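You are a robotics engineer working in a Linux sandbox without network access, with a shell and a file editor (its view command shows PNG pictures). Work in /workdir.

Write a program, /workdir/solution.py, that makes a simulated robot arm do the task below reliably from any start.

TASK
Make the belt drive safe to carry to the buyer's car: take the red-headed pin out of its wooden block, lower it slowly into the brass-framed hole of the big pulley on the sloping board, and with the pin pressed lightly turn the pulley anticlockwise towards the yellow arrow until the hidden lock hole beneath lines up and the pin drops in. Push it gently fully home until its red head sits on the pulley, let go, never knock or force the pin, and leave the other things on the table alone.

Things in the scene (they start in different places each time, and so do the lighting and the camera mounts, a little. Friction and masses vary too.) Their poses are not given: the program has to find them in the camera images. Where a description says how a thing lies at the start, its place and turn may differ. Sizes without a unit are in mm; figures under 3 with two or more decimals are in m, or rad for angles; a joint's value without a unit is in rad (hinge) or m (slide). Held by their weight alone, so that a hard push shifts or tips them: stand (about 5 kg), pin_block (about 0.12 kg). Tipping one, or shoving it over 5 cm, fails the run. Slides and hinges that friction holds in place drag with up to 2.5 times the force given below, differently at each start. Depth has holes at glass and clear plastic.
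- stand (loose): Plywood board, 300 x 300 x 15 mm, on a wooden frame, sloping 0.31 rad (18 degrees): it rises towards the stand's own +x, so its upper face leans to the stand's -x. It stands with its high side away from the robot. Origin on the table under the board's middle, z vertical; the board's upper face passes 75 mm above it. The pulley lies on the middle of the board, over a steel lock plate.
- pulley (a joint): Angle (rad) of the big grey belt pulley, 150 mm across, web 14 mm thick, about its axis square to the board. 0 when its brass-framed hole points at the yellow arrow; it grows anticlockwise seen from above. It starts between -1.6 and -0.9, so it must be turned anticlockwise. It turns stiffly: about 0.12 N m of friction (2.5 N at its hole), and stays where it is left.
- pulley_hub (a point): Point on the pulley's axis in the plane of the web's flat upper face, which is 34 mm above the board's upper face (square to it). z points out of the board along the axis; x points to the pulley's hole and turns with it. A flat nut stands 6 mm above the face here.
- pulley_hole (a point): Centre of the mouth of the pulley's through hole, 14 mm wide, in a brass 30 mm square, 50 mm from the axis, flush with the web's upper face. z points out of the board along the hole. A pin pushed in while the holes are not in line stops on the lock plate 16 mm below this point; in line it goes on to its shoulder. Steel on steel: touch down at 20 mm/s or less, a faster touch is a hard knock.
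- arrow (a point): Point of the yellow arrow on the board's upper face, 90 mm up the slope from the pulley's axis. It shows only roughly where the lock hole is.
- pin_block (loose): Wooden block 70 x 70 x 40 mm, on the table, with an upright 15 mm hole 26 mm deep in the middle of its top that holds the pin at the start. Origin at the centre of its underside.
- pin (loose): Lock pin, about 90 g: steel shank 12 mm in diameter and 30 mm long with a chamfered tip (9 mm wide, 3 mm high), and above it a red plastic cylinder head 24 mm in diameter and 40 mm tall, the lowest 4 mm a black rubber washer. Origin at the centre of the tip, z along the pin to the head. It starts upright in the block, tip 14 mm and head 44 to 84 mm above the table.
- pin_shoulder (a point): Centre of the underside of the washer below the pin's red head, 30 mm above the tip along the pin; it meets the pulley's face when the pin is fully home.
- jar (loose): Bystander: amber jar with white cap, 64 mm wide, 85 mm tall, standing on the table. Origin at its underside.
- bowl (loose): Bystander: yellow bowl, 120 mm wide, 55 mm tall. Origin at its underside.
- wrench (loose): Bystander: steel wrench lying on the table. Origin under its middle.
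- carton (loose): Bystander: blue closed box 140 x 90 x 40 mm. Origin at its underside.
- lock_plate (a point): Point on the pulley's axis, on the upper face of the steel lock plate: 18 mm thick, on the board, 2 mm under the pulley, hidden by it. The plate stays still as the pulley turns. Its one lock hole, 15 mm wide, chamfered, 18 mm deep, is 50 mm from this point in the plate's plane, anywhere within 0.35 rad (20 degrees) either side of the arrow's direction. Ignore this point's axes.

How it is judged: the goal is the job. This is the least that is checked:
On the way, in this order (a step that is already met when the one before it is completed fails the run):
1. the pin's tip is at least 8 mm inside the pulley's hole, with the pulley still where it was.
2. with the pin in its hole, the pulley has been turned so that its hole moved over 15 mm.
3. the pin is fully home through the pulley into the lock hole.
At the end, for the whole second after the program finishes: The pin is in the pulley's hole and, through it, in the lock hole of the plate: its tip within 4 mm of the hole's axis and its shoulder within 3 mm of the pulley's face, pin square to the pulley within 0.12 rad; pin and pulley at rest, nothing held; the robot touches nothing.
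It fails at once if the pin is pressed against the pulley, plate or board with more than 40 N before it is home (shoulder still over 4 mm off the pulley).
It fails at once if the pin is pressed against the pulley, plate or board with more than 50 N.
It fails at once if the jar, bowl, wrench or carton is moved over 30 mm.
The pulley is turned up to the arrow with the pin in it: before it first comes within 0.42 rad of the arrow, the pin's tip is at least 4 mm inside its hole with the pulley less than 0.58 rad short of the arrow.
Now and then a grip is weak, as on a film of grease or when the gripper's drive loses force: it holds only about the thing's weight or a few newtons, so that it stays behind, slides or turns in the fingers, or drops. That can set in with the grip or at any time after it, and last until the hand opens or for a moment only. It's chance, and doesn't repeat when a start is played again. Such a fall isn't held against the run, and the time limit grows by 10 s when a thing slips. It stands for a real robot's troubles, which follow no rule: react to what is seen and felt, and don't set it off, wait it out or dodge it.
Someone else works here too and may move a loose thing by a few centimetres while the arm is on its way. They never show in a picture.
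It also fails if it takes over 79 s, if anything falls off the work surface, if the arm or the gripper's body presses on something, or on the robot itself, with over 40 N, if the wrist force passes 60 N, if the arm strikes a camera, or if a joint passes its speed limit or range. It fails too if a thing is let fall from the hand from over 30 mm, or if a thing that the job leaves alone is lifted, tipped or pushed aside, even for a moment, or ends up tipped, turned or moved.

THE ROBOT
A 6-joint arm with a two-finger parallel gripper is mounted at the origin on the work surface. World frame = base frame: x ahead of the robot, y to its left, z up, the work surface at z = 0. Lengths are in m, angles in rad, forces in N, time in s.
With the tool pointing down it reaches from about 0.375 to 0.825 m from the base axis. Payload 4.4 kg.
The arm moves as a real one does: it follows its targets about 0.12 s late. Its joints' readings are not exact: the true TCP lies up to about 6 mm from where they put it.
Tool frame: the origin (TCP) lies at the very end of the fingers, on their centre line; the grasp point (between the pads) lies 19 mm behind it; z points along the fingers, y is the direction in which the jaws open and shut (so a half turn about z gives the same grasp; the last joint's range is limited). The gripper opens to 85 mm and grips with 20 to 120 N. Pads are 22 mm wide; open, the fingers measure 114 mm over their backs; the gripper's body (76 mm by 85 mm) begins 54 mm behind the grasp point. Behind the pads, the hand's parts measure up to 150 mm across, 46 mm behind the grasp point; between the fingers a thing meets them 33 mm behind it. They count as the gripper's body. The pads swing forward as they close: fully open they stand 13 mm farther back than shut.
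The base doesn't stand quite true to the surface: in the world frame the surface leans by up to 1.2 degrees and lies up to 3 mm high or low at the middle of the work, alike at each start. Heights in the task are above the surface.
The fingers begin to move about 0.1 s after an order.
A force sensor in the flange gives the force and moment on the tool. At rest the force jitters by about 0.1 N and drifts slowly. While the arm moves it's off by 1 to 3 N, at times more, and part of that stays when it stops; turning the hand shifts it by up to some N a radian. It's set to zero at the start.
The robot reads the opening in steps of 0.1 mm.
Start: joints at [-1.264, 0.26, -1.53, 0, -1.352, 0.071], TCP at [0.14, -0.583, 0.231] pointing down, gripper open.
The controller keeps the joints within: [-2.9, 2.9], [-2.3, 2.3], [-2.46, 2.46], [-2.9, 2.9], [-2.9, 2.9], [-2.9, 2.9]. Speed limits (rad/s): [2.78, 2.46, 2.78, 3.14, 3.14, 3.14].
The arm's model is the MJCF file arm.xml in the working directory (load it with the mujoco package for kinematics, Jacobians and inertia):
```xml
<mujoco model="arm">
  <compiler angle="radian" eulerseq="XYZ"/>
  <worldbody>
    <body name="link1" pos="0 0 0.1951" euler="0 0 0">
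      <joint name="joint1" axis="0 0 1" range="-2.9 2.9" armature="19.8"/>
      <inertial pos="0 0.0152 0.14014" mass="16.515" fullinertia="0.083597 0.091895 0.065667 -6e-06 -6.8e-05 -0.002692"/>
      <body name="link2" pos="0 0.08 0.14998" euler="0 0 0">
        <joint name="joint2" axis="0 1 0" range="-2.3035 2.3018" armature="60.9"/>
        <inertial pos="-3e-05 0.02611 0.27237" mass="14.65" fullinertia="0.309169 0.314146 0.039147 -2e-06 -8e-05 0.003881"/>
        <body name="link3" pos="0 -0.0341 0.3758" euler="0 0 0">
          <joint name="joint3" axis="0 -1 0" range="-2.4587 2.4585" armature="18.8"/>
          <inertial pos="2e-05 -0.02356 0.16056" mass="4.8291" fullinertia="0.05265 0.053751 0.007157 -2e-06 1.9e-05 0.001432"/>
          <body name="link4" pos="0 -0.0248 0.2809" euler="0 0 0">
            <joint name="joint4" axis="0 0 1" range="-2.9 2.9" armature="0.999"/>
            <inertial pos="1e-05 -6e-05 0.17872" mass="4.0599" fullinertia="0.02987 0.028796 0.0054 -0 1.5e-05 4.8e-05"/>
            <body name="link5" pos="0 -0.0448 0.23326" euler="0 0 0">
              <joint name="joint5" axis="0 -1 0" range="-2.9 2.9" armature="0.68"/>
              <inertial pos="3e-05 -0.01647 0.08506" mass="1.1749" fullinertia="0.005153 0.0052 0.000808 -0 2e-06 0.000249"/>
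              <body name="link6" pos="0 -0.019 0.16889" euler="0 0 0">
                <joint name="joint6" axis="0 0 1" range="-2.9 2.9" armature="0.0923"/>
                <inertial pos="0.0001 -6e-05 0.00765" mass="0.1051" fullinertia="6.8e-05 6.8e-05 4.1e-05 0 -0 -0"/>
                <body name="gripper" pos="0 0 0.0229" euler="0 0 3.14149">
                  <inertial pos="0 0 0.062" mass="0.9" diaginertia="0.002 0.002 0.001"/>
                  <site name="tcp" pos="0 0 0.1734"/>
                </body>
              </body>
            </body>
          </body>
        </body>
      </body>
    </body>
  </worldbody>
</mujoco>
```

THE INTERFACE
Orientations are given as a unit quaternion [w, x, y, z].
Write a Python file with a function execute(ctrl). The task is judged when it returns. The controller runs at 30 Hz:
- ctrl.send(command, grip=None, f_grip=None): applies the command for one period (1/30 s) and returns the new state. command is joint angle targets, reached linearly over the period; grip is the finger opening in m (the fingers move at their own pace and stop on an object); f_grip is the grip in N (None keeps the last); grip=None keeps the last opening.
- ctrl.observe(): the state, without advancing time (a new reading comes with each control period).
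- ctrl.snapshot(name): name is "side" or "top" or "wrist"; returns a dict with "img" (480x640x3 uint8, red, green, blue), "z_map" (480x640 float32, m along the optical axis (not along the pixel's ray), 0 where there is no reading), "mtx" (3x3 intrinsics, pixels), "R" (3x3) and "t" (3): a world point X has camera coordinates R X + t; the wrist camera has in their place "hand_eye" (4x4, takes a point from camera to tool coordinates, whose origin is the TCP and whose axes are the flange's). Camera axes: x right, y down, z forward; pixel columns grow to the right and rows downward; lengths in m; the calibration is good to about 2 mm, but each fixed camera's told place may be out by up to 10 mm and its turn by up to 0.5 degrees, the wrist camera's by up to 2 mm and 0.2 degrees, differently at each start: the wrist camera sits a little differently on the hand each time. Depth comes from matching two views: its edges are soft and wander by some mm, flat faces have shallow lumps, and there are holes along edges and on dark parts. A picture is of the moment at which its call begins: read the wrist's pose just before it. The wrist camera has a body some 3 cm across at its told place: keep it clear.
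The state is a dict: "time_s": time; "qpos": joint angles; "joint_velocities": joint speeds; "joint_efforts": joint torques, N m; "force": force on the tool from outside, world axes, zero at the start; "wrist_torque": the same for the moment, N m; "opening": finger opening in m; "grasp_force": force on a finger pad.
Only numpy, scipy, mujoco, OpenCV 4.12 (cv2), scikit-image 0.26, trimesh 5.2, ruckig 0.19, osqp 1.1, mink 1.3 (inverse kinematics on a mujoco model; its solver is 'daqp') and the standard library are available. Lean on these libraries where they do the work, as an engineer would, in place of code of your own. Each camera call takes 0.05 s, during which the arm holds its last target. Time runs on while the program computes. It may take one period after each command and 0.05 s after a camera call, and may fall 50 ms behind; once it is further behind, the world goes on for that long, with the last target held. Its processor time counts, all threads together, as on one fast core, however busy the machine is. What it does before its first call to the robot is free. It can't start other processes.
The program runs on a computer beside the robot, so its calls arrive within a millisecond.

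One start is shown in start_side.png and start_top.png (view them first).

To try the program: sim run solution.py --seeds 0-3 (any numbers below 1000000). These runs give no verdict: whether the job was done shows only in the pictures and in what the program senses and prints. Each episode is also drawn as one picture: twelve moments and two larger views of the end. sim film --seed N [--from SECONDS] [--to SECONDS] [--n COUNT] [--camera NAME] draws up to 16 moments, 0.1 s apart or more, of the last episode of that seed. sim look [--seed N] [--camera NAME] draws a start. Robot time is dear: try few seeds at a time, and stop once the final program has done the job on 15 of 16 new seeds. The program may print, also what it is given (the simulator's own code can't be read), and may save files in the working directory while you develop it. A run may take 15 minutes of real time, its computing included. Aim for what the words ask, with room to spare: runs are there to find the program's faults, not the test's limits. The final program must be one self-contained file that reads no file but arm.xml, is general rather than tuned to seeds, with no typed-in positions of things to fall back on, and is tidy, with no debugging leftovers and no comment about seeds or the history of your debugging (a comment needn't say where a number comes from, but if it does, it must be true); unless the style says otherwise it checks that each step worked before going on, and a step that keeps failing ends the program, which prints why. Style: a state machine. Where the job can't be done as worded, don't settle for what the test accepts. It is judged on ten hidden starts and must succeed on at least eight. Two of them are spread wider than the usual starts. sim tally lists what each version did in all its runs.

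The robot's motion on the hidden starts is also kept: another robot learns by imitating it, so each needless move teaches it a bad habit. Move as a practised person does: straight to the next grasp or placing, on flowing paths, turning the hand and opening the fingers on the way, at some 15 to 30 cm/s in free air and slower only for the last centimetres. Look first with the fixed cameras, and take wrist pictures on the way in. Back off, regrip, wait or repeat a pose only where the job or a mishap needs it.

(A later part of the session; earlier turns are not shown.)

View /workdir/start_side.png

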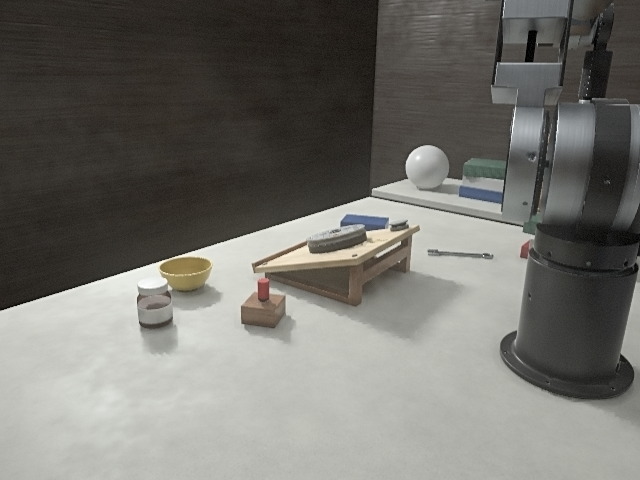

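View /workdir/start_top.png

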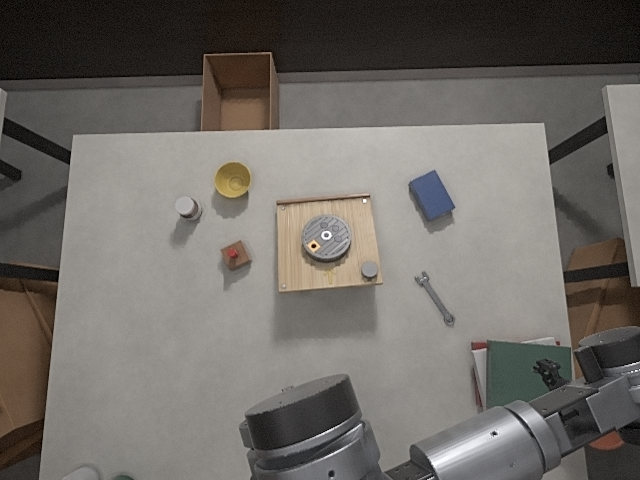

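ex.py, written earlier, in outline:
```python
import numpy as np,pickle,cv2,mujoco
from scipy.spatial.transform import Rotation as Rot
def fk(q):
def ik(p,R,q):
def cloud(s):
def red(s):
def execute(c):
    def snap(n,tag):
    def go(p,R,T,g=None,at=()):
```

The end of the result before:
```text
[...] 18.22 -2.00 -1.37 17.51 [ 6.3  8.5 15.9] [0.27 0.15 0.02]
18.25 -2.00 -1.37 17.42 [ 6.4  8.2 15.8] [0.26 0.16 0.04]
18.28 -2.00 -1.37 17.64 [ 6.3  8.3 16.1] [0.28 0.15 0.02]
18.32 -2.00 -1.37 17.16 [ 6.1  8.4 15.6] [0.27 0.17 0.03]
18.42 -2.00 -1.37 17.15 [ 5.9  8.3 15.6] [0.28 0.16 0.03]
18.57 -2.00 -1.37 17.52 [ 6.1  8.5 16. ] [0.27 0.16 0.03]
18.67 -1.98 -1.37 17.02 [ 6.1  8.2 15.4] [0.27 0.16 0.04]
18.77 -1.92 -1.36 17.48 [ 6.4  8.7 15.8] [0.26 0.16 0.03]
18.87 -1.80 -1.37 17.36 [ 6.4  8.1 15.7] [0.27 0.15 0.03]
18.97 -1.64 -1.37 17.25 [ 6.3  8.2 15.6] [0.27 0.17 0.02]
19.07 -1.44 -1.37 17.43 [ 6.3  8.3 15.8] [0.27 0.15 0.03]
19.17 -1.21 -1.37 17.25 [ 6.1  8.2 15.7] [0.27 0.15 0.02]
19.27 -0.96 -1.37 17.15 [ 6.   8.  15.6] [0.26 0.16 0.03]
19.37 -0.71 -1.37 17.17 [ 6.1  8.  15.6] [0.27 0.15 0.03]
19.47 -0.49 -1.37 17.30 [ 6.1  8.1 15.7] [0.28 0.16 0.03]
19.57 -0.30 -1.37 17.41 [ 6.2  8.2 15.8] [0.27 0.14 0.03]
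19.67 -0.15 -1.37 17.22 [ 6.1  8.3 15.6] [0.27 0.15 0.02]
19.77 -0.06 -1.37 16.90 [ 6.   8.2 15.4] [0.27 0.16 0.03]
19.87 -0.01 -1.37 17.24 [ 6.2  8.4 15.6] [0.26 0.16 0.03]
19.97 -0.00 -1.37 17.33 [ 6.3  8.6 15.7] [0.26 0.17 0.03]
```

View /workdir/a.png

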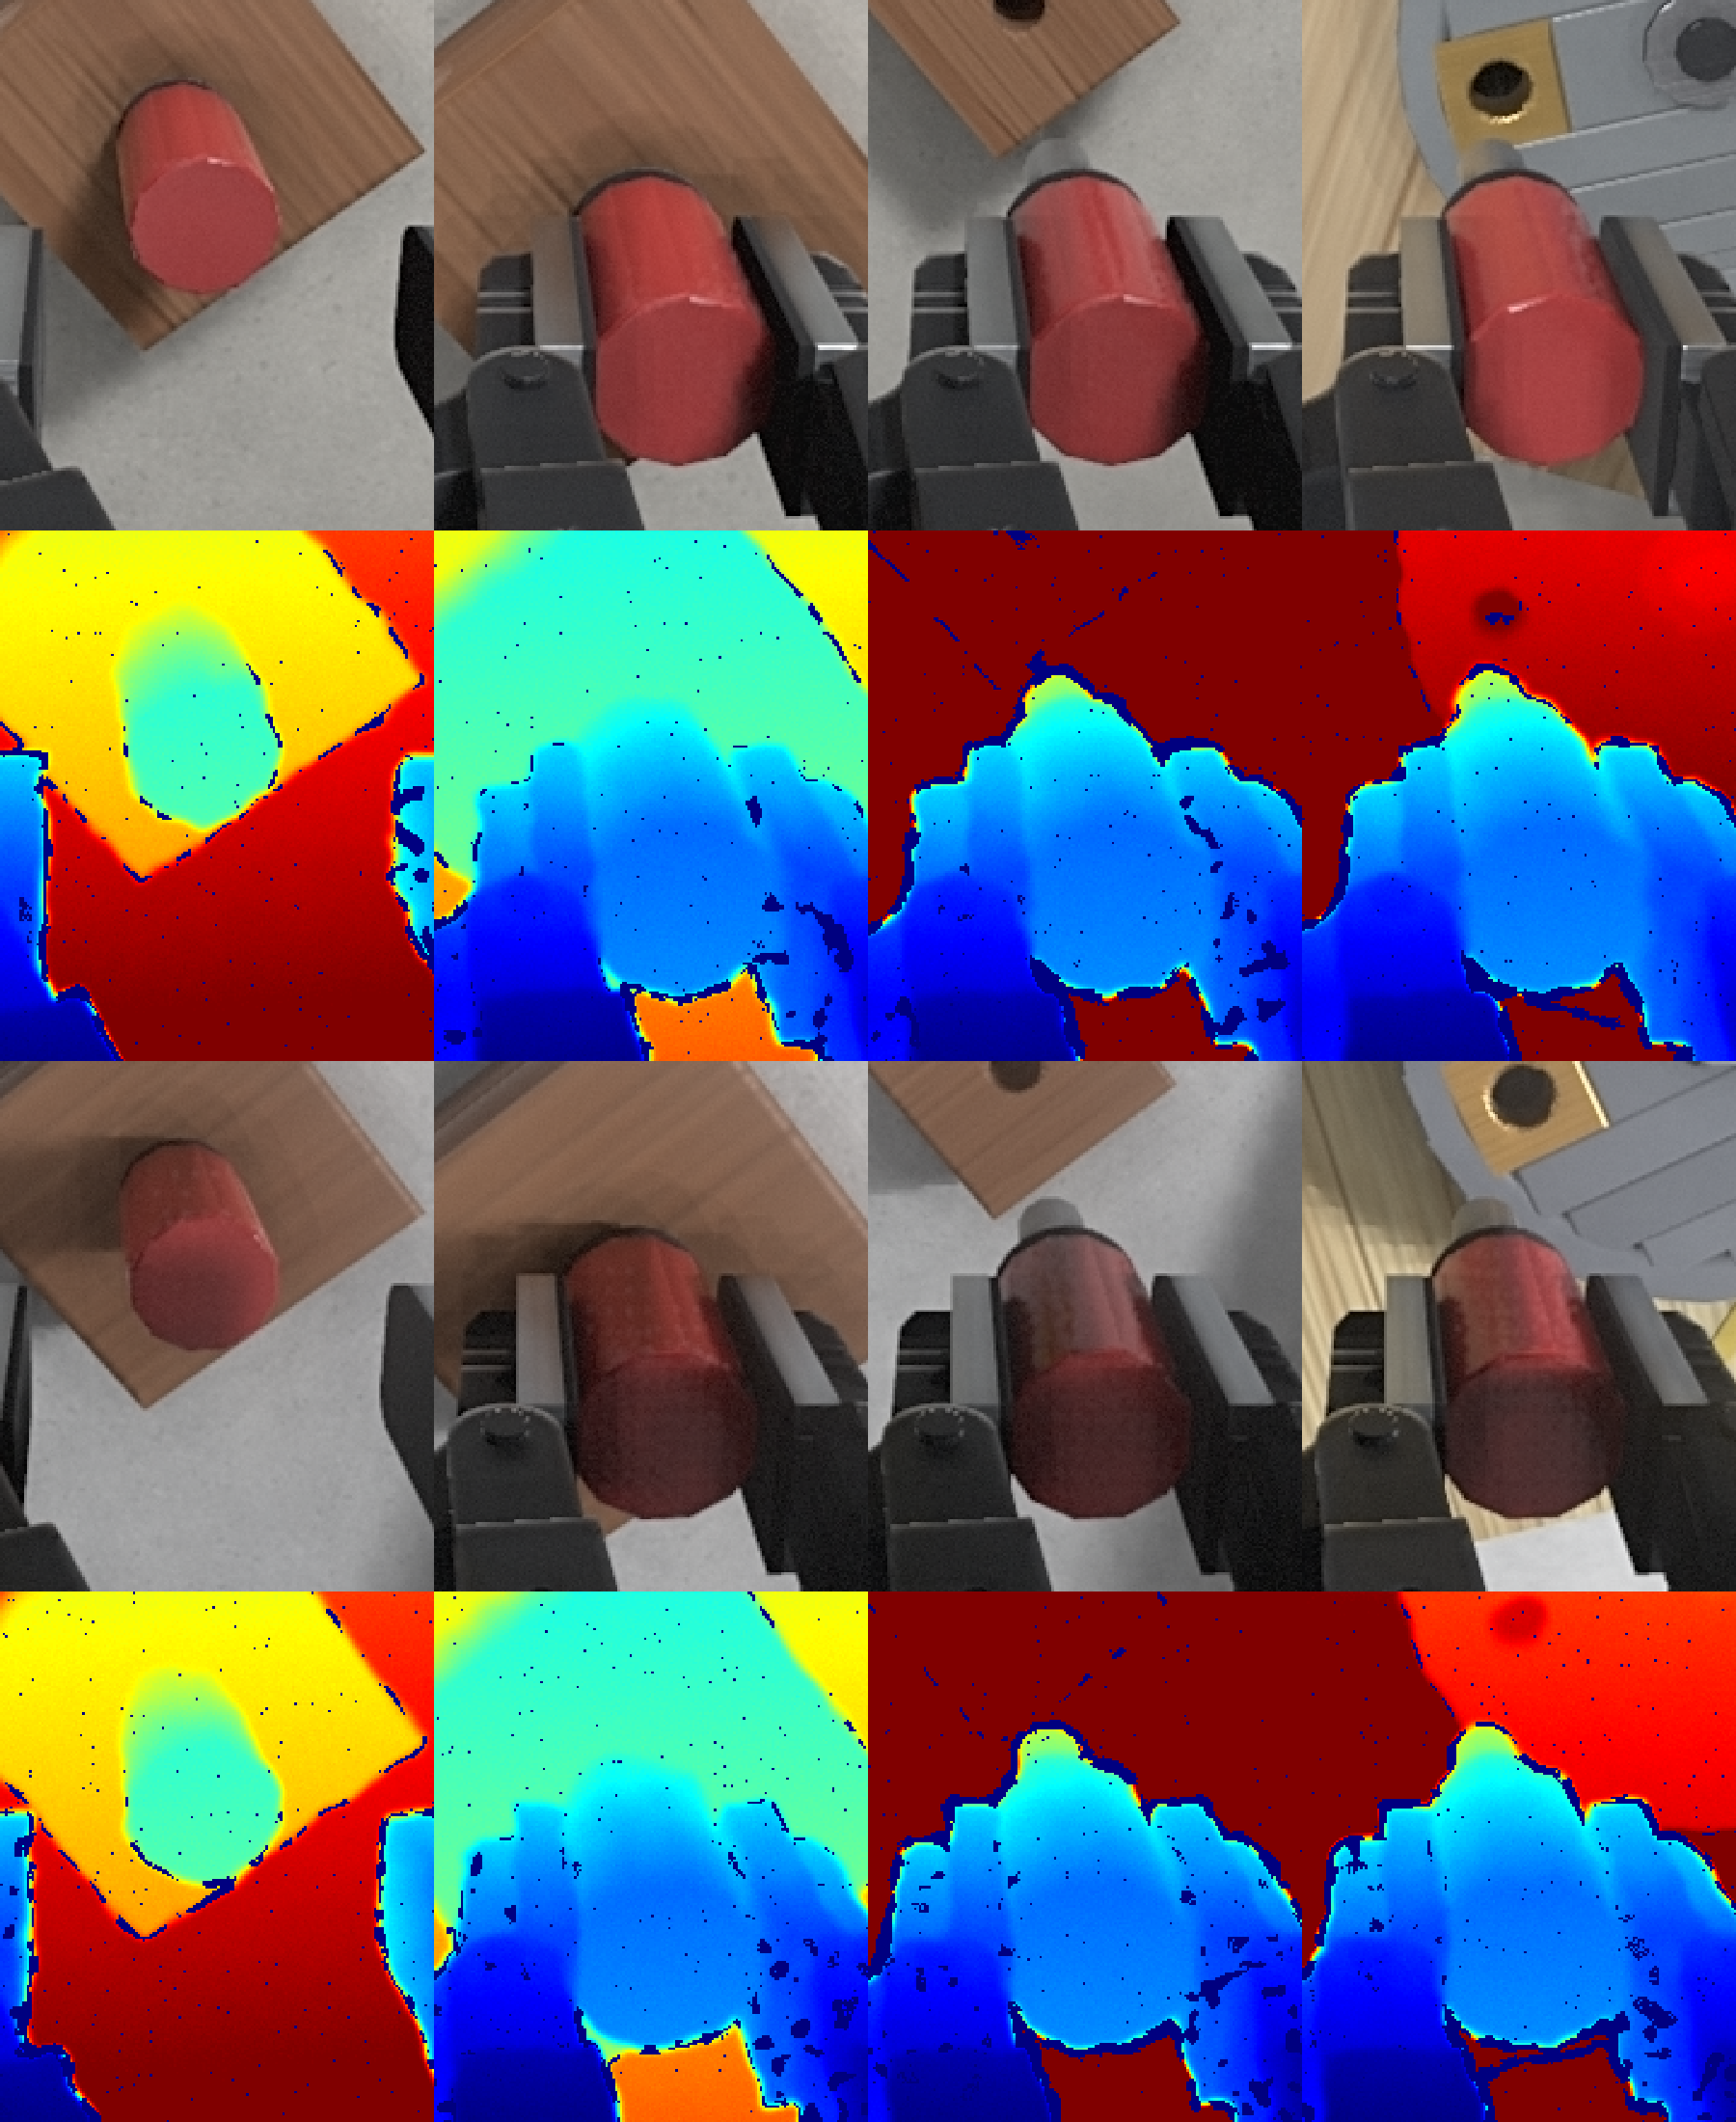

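```bash
cd /workdir; cat > an4.py <<'E'
import pickle,glob,cv2,numpy as np,ex
from ex import *
np.set_printoptions(precision=3,suppress=True,linewidth=190)
# replay ex.py against its own log to recover the joint targets
class C:
    def __init__(s,S,L):s.S=list(S);s.L=list(L);s.o=S[0]['o'];s.Q=[]
    def observe(s):return s.o
    def snapshot(s,n):return dict(s.S.pop(0))
    def send(s,q,*a):s.Q.append(q);s.o=s.L.pop(0)[0];return s.o
out=[]
dump=pickle.dump
for f in sorted(glob.glob('d/e_*')):
    S,L=pickle.load(open(f,'rb'));c=C(S,L)
    ex.open=lambda *a:None;pickle.dump=lambda *a:None
    ex.execute(c)
    Q=np.array(c.Q);q=np.array([l[0]['qpos'] for l in L]);v=np.array([l[0]['joint_velocities'] for l in L]);T=np.array([l[0]['joint_efforts'] for l in L]);t=np.array([l[0]['time_s'] for l in L])
    G=[]
    for a in q:
        d.qpos[:]=a;d.qvel[:]=0;mujoco.mj_forward(m,d);G.append(d.qfrc_bias.copy())
    M=np.zeros((6,6));J=np.zeros((6,6));mujoco.mj_jacSite(m,d,J[:3],J[3:],0);print(J[:3])
    T=T-np.array(G);out.append((t,Q,q,v,T))
    if len(out)==1:
      for i in list(range(170,215,2))+list(range(len(L)-170,len(L)-70,5))+list(range(len(L)-70,len(L),2)):print('%.2f'%t[i],(Q[i]-q[i])*1e3,v[i]*1e3//1,T[i].round(1))
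    print(np.unique(np.diff(t).round(3),return_counts=True))
dump(out,open('d/dyn.pkl','wb'))
E
python3 an4.py
```

```text
[0.492 0.375 0.084] [ 0.295 -0.105  0.95 ] [ 0.546 -0.125  0.109]
[0.492 0.377 0.09 ]
[[ 0.08  -0.184  0.519  0.03   0.345  0.   ]
 [ 0.531  0.022 -0.061  0.368 -0.041  0.   ]
 [ 0.    -0.537  0.372 -0.036 -0.111 -0.   ]]
6.00 [ 0.968  1.126  0.325 -0.077  2.193  0.083] [ 0. -1. 15.  0.  7.  1.] [20.1 -9.2 27.5 -1.   6.6  0.7]
6.07 [ 1.1    4.407 -3.138 -0.078  7.079  0.18 ] [ 0. -1.  4. -1. 34.  1.] [22.   6.  21.  -1.   6.9  0.7]
6.13 [ 1.333 10.23  -7.798 -0.077 13.742  0.317] [ 2.  0. -1. -1. 84.  1.] [24.6 43.7  6.5 -1.   7.2  0.7]
6.20 [  1.365  17.422 -13.717  -0.07   20.008   0.451] [  7.  31.   0.   0. 145.   2.] [ 21.9  82.5 -20.9  -1.1   7.3   0.7]
6.27 [  0.983  22.751 -19.439  -0.067  24.077   0.542] [ 11.  89. -30.   0. 195.   4.] [ 19.5 101.  -48.7  -1.1   7.1   0.7]
6.33 [  0.615  23.952 -20.62   -0.069  24.994   0.567] [   9.  151. -104.    0.  219.    3.] [ 18.8  94.7 -50.9  -1.1   6.9   0.7]
6.40 [  0.363  20.318 -16.449  -0.069  22.637   0.514] [   6.  188. -147.    0.  215.    3.] [ 18.9  66.5 -36.9  -1.1   6.7   0.7]
6.47 [ 0.206 12.763 -9.687 -0.076 17.453  0.398] [   2.  191. -132.   -1.  182.    4.] [ 19.3  26.4 -20.9  -1.2   6.5   0.7]
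6.53 [ 0.107  3.604 -3.51  -0.08  10.773  0.249] [  3. 152. -87.  -1. 128.   3.] [ 19.7 -11.4 -11.8  -1.2   6.3   0.7]
6.60 [ 0.041 -3.983  0.163 -0.08   4.77   0.115] [  0.  84. -32.   0.  71.   3.] [ 19.9 -33.2 -11.4  -1.2   6.2   0.7]
6.67 [ 0.024 -7.115  0.929 -0.078  1.62   0.04 ] [ 0.  9.  0. -1. 30. -1.] [ 20.1 -29.4 -15.6  -1.3   6.3   0.7]
6.73 [ 0.022 -7.138  0.913 -0.073  0.451  0.015] [-1. -3.  0. -1.  9.  1.] [ 20.  -40.2 -14.2  -1.3   6.4   0.7]
6.80 [ 0.022 -6.895  0.907 -0.073  0.106  0.008] [ -2. -10.   0.   1.   2.  -1.] [ 20.  -49.1 -12.9  -1.3   6.4   0.7]
6.87 [ 0.023 -5.839  0.91  -0.072 -0.008 -0.001] [  1. -22.   0.  -3.   0.  -1.] [ 20.  -47.  -11.7  -1.4   6.4   0.7]
6.98 [ 0.019 -2.653  0.896 -0.073 -0.015 -0.002] [ -1. -28.   0.   0.   0.  -1.] [ 20.1 -34.1  -9.6  -1.4   6.4   0.7]
7.05 [ 0.021 -0.56   0.664 -0.071  0.609  0.002] [ -1. -23.   0.  -1.   0.  -1.] [ 20.1 -27.7  -8.6  -1.4   6.5   0.7]
7.12 [ 0.021  1.806 -0.079 -0.072  2.669 -0.002] [-1. -9.  1.  1. -2.  0.] [ 20.1 -22.2  -9.1  -1.5   7.4   0.7]
7.18 [ 0.022  4.476 -1.465 -0.073  5.09   0.002] [ 0. -1.  1. -1. 47. -2.] [ 20.2 -10.9 -12.5  -1.5   6.6   0.7]
7.25 [ 0.022  8.267 -3.5   -0.075  7.809  0.   ] [-1. -2. -2.  0. 49.  0.] [ 20.2  18.  -19.9  -1.5   6.8   0.7]
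7.32 [ 0.018 13.163 -6.053 -0.073 10.904  0.002] [-1.  6.  0.  0. 81.  0.] [ 20.2  57.9 -31.9  -1.6   6.9   0.7]
7.38 [ 0.018 17.511 -8.195 -0.068 13.289 -0.001] [  0.  43. -27.  -1. 107.  -2.] [ 20.3  82.  -38.2  -1.6   6.8   0.7]
7.45 [ 0.017 19.436 -8.376 -0.07  14.935 -0.001] [  0.  90. -55.   0. 124.  -2.] [ 20.3  85.  -36.   -1.6   6.8   0.7]
7.52 [ 0.016 18.439 -7.016 -0.07  15.586 -0.   ] [  0. 131. -66.   0. 136.  -1.] [ 20.3  70.9 -30.5  -1.6   6.8   0.7]
16.15 [-1.953  5.741  0.692 -0.653  0.031 -0.034] [-17.   0.  -2.   0.   2.   0.] [-20.6  34.  -18.4  -2.6   6.4  -0.7]
16.32 [-0.394  4.554  0.695 -0.649 -0.024  0.004] [-5. 20. -1. -1. -2. -1.] [-20.8  45.  -15.5  -3.3   6.5  -0.7]
16.48 [ 0.003  0.754 -1.416 -0.622  2.049 -0.028] [-2. 18. -1.  0.  0.  0.] [-21.3  29.7 -19.5  -3.9   7.7  -0.7]
16.65 [ 0.148 -0.629 -3.935 -0.579  1.587 -0.076] [  1.   0. -11.  -1.  15.   0.] [-20.6  29.4 -32.6  -4.5   6.5  -0.7]
16.82 [ 0.287 -0.675 -2.463 -0.54   1.706 -0.12 ] [ -2.   1. -28.  -1.  16.  -1.] [-19.3  25.7 -25.7  -5.    6.5  -0.8]
16.98 [ 0.428 -0.705 -1.668 -0.499  1.736 -0.164] [  0.   0. -16.   0.  15.  -1.] [-17.4  21.9 -25.8  -5.5   6.5  -0.8]
17.15 [ 0.574 -0.723 -1.951 -0.457  1.748 -0.211] [  0.   0. -15.  -1.  15.   0.] [-15.   18.1 -27.1  -6.    6.5  -0.9]
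17.32 [ 0.711 -0.73  -1.81  -0.416  1.754  0.385] [ -1.   1. -17.   1.  16.  -2.] [-12.1  14.1 -26.5  -6.4   6.5  -0.6]
17.48 [ 0.855 -0.73  -1.756 -0.373  1.757  0.341] [  0.   0. -16.  -1.  15.   0.] [ -8.6  10.3 -26.6  -6.7   6.5  -0.5]
17.65 [ 0.999 -0.717 -1.768 -0.33   1.76   0.292] [  0.  -1. -16.   1.  16.  -1.] [ -4.5   6.4 -26.7  -7.1   6.5  -0.4]
17.82 [ 1.14  -0.698 -1.75  -0.285  1.758  0.254] [ -1.   2. -17.  -2.  14.   0.] [  0.1   2.7 -26.6  -7.3   6.5  -0.4]
17.98 [ 1.285 -0.67  -1.737 -0.243  1.762  0.205] [  1.  -2. -16.  -2.  15.  -1.] [  5.3  -0.8 -26.6  -7.6   6.5  -0.3]
18.15 [ 1.428 -0.635 -1.733 -0.193  1.76   0.161] [  0.  -2. -16.   0.  14.   0.] [ 11.1  -4.2 -26.6  -7.7   6.5  -0.3]
18.32 [ 1.572 -0.587 -1.726 -0.152  1.761  0.115] [  0.  -2. -17.  -1.  14.   1.] [ 17.4  -7.2 -26.6  -7.9   6.5  -0.2]
18.48 [ 1.711 -0.531 -1.716 -0.107  1.761  0.07 ] [  0.   0. -15.  -2.  14.   0.] [ 24.3 -10.  -26.6  -8.    6.5  -0.2]
18.65 [ 0.69  -0.467 -1.711  1.07   1.758  0.023] [  9.   1. -15.   0.  15.   0.] [ 18.9 -12.4 -26.6  -5.7   6.5  -0.2]
18.82 [ 0.029 -0.39  -1.702  1.116  1.755 -0.023] [  1.   0. -16.  -1.  15.  -1.] [ 19.2 -14.3 -26.6  -4.5   6.5  -0.2]
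18.98 [ 0.061 -0.31  -1.696  1.162  1.755 -0.063] [  0.   1. -15.   1.  13.   0.] [ 19.7 -15.8 -26.6  -3.4   6.5  -0.3]
19.15 [ 0.102 -0.216 -1.689  1.211  1.757 -0.11 ] [  0.  -1. -15.   0.  14.   0.] [ 19.7 -16.8 -26.6  -2.1   6.5  -0.3]
19.32 [ 0.101 -0.115 -1.685  1.258  1.756 -0.158] [  1.   0. -16.   0.  14.   0.] [ 19.7 -17.3 -26.6  -0.9   6.5  -0.3]
19.48 [ 0.099 -0.002 -1.676  1.312  1.756 -0.204] [  1.  -2. -16.   0.  13.   0.] [ 19.7 -17.1 -26.6   0.5   6.5  -0.4]
19.55 [ 0.1    0.045 -1.673  1.332  1.755 -0.216] [ -1.  -1. -16.   0.  15.  -1.] [ 19.7 -16.9 -26.6   1.    6.5  -0.4]
19.62 [ 0.099  0.095 -1.674  1.349  1.755 -0.238] [  0.   0. -16.  -1.  15.  -1.] [ 19.7 -16.5 -26.6   1.6   6.5  -0.5]
19.68 [ 0.102  0.195 -1.774  1.392  1.795 -0.258] [  1.  -3. -11.  -2.  13.  -3.] [ 19.7 -16.  -27.6   2.1   6.6  -0.5]
19.75 [ 0.063  0.229 -1.441  1.416  1.059 -0.254] [ 1. -1. -2. -1.  8.  0.] [ 19.8 -15.7 -31.9   2.3   6.9  -0.5]
19.82 [ 0.033  0.227 -1.428  1.416  0.723 -0.253] [-1.  0. -2.  1.  3. -1.] [ 19.8 -15.7 -33.    2.3   7.1  -0.5]
19.88 [ 0.028  0.229 -1.424  1.413  0.599 -0.257] [-1. -1. -2. -2. -1.  0.] [ 19.8 -15.7 -33.2   2.3   7.2  -0.5]
19.95 [ 0.025  0.229 -1.429  1.413  0.553 -0.256] [ 0. -1. -1. -1.  1. -3.] [ 19.8 -15.7 -33.2   2.3   7.2  -0.5]
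20.02 [ 0.025  0.227 -1.428  1.414  0.537 -0.257] [-1.  0. -1.  1.  0. -1.] [ 19.8 -15.7 -33.2   2.3   7.2  -0.5]
20.08 [ 0.026  0.227 -1.43   1.412  0.534 -0.255] [-2. -2. -1.  0. -2.  0.] [ 19.8 -15.7 -33.2   2.3   7.2  -0.5]
20.15 [ 0.027  0.228 -1.425  1.417  0.532 -0.254] [-1.  0.  0. -1.  1.  0.] [ 19.8 -15.7 -33.2   2.3   7.2  -0.5]
20.22 [ 0.025  0.231 -1.426  1.417  0.531 -0.255] [ 0. -1.  0.  0.  0.  1.] [ 19.8 -15.7 -33.2   2.3   7.2  -0.5]
20.28 [ 0.026  0.228 -1.429  1.411  0.53  -0.256] [-1. -2.  0. -1. -2. -1.] [ 19.8 -15.7 -33.2   2.3   7.2  -0.5]
20.40 [ 0.028  0.23  -1.426  1.412  0.53  -0.254] [-1. -1. -2. -1. -1. -1.] [ 19.8 -15.7 -33.2   2.3   7.2  -0.5]
20.47 [ 0.027  0.228 -1.404  1.415  0.507 -0.254] [ 0.  1.  0.  2. -2. -1.] [ 19.8 -15.7 -33.2   2.3   7.2  -0.5]
20.53 [ 0.02   0.224 -1.356  1.413  0.456 -0.255] [ 0. -1. -1. -1.  0. -2.] [ 19.8 -15.7 -33.1   2.3   7.2  -0.5]
20.60 [ 0.015  0.219 -1.273  1.412  0.369 -0.252] [ 0.  0.  0.  0. -1.  1.] [ 19.8 -15.8 -32.8   2.3   7.1  -0.5]
20.67 [ 0.009  0.213 -1.147  1.405  0.233 -0.251] [ 1. -2.  1.  0. -1. -1.] [ 19.8 -15.8 -32.4   2.3   7.   -0.5]
20.73 [ 0.002  0.205 -0.98   1.404  0.059 -0.247] [ 1. -1.  0.  0. -1. -2.] [ 19.7 -15.9 -31.7   2.3   6.9  -0.5]
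20.80 [-0.013  0.195 -0.773  1.401 -0.158 -0.242] [-1.  0.  0.  1. -1. -2.] [ 19.7 -15.9 -30.9   2.3   6.6  -0.5]
20.87 [-0.026  0.183 -0.532  1.393 -0.41  -0.239] [-1. -2.  1.  0. -1.  0.] [ 19.6 -16.  -29.9   2.3   6.4  -0.5]
20.93 [-0.043  0.171 -0.261  1.388 -0.695 -0.234] [ 0.  0.  0.  0. -2.  1.] [ 19.5 -16.1 -28.7   2.3   6.   -0.5]
21.00 [-0.058  0.156  0.03   1.384 -0.999 -0.229] [ 0.  0. -1.  0. -2.  0.] [ 19.4 -16.3 -27.4   2.3   5.6  -0.5]
21.07 [-0.077  0.138  0.334  1.377 -1.321 -0.223] [-1. -2. -1.  0. -1. -1.] [ 19.3 -16.4 -25.9   2.3   5.2  -0.5]
21.13 [-0.096  0.124  0.639  1.372 -1.642 -0.219] [-1.  1. -2.  0.  0. -2.] [ 19.2 -16.5 -24.5   2.2   4.8  -0.5]
21.20 [-0.112  0.112  0.939  1.368 -1.956 -0.213] [-2. -1.  0.  0.  0.  0.] [ 19.1 -16.6 -23.    2.3   4.4  -0.5]
21.27 [-0.13   0.099  1.221  1.36  -2.252 -0.207] [ 1. -2.  0.  0. -1. -1.] [ 19.  -16.7 -21.5   2.2   3.9  -0.5]
21.33 [-0.144  0.084  1.479  1.354 -2.523 -0.2  ] [-1. -1. -1. -1. -3.  1.] [ 18.9 -16.8 -20.2   2.2   3.5  -0.5]
21.40 [-0.157  0.075  1.706  1.349 -2.761 -0.198] [ 1. -2. -1. -1.  0.  0.] [ 18.8 -16.9 -19.    2.2   3.1  -0.5]
21.47 [-0.168  0.067  1.892  1.348 -2.958 -0.193] [-1. -1. -1.  0.  0. -2.] [ 18.7 -17.  -17.9   2.2   2.8  -0.5]
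21.53 [-0.176  0.057  2.04   1.347 -3.109 -0.188] [ 0.  0.  0. -1. -1. -1.] [ 18.7 -17.1 -17.    2.2   2.5  -0.5]
21.60 [-0.183  0.053  2.143  1.339 -3.222 -0.191] [ 0.  1. -1. -2. -1.  0.] [ 18.6 -17.1 -16.3   2.2   2.2  -0.5]
21.67 [-0.188  0.054  2.214  1.34  -3.289 -0.186] [-1.  0. -1. -1.  0.  1.] [ 18.6 -17.1 -15.8   2.2   2.1  -0.5]
21.73 [-0.189  0.047  2.248  1.339 -3.323 -0.19 ] [-1.  0.  0.  0.  0. -1.] [ 18.6 -17.2 -15.5   2.2   1.9  -0.5]
21.80 [-0.189  0.046  2.252  1.34  -3.332 -0.189] [ 1. -1. -2.  0.  0. -1.] [ 18.6 -17.2 -15.3   2.2   1.9  -0.5]
(array([0.033, 0.083, 0.183]), array([618,  11,   1]))
[0.608 0.157 0.084] [0.298 0.058 0.953] [ 0.554 -0.159  0.095]
[0.617 0.144 0.087]
[[ 0.127 -0.185  0.525  0.001  0.348  0.   ]
 [ 0.522  0.018 -0.052  0.359 -0.032  0.   ]
 [ 0.    -0.532  0.376 -0.089 -0.107  0.   ]]
(array([0.033, 0.083, 0.183]), array([563,  11,   1]))
```

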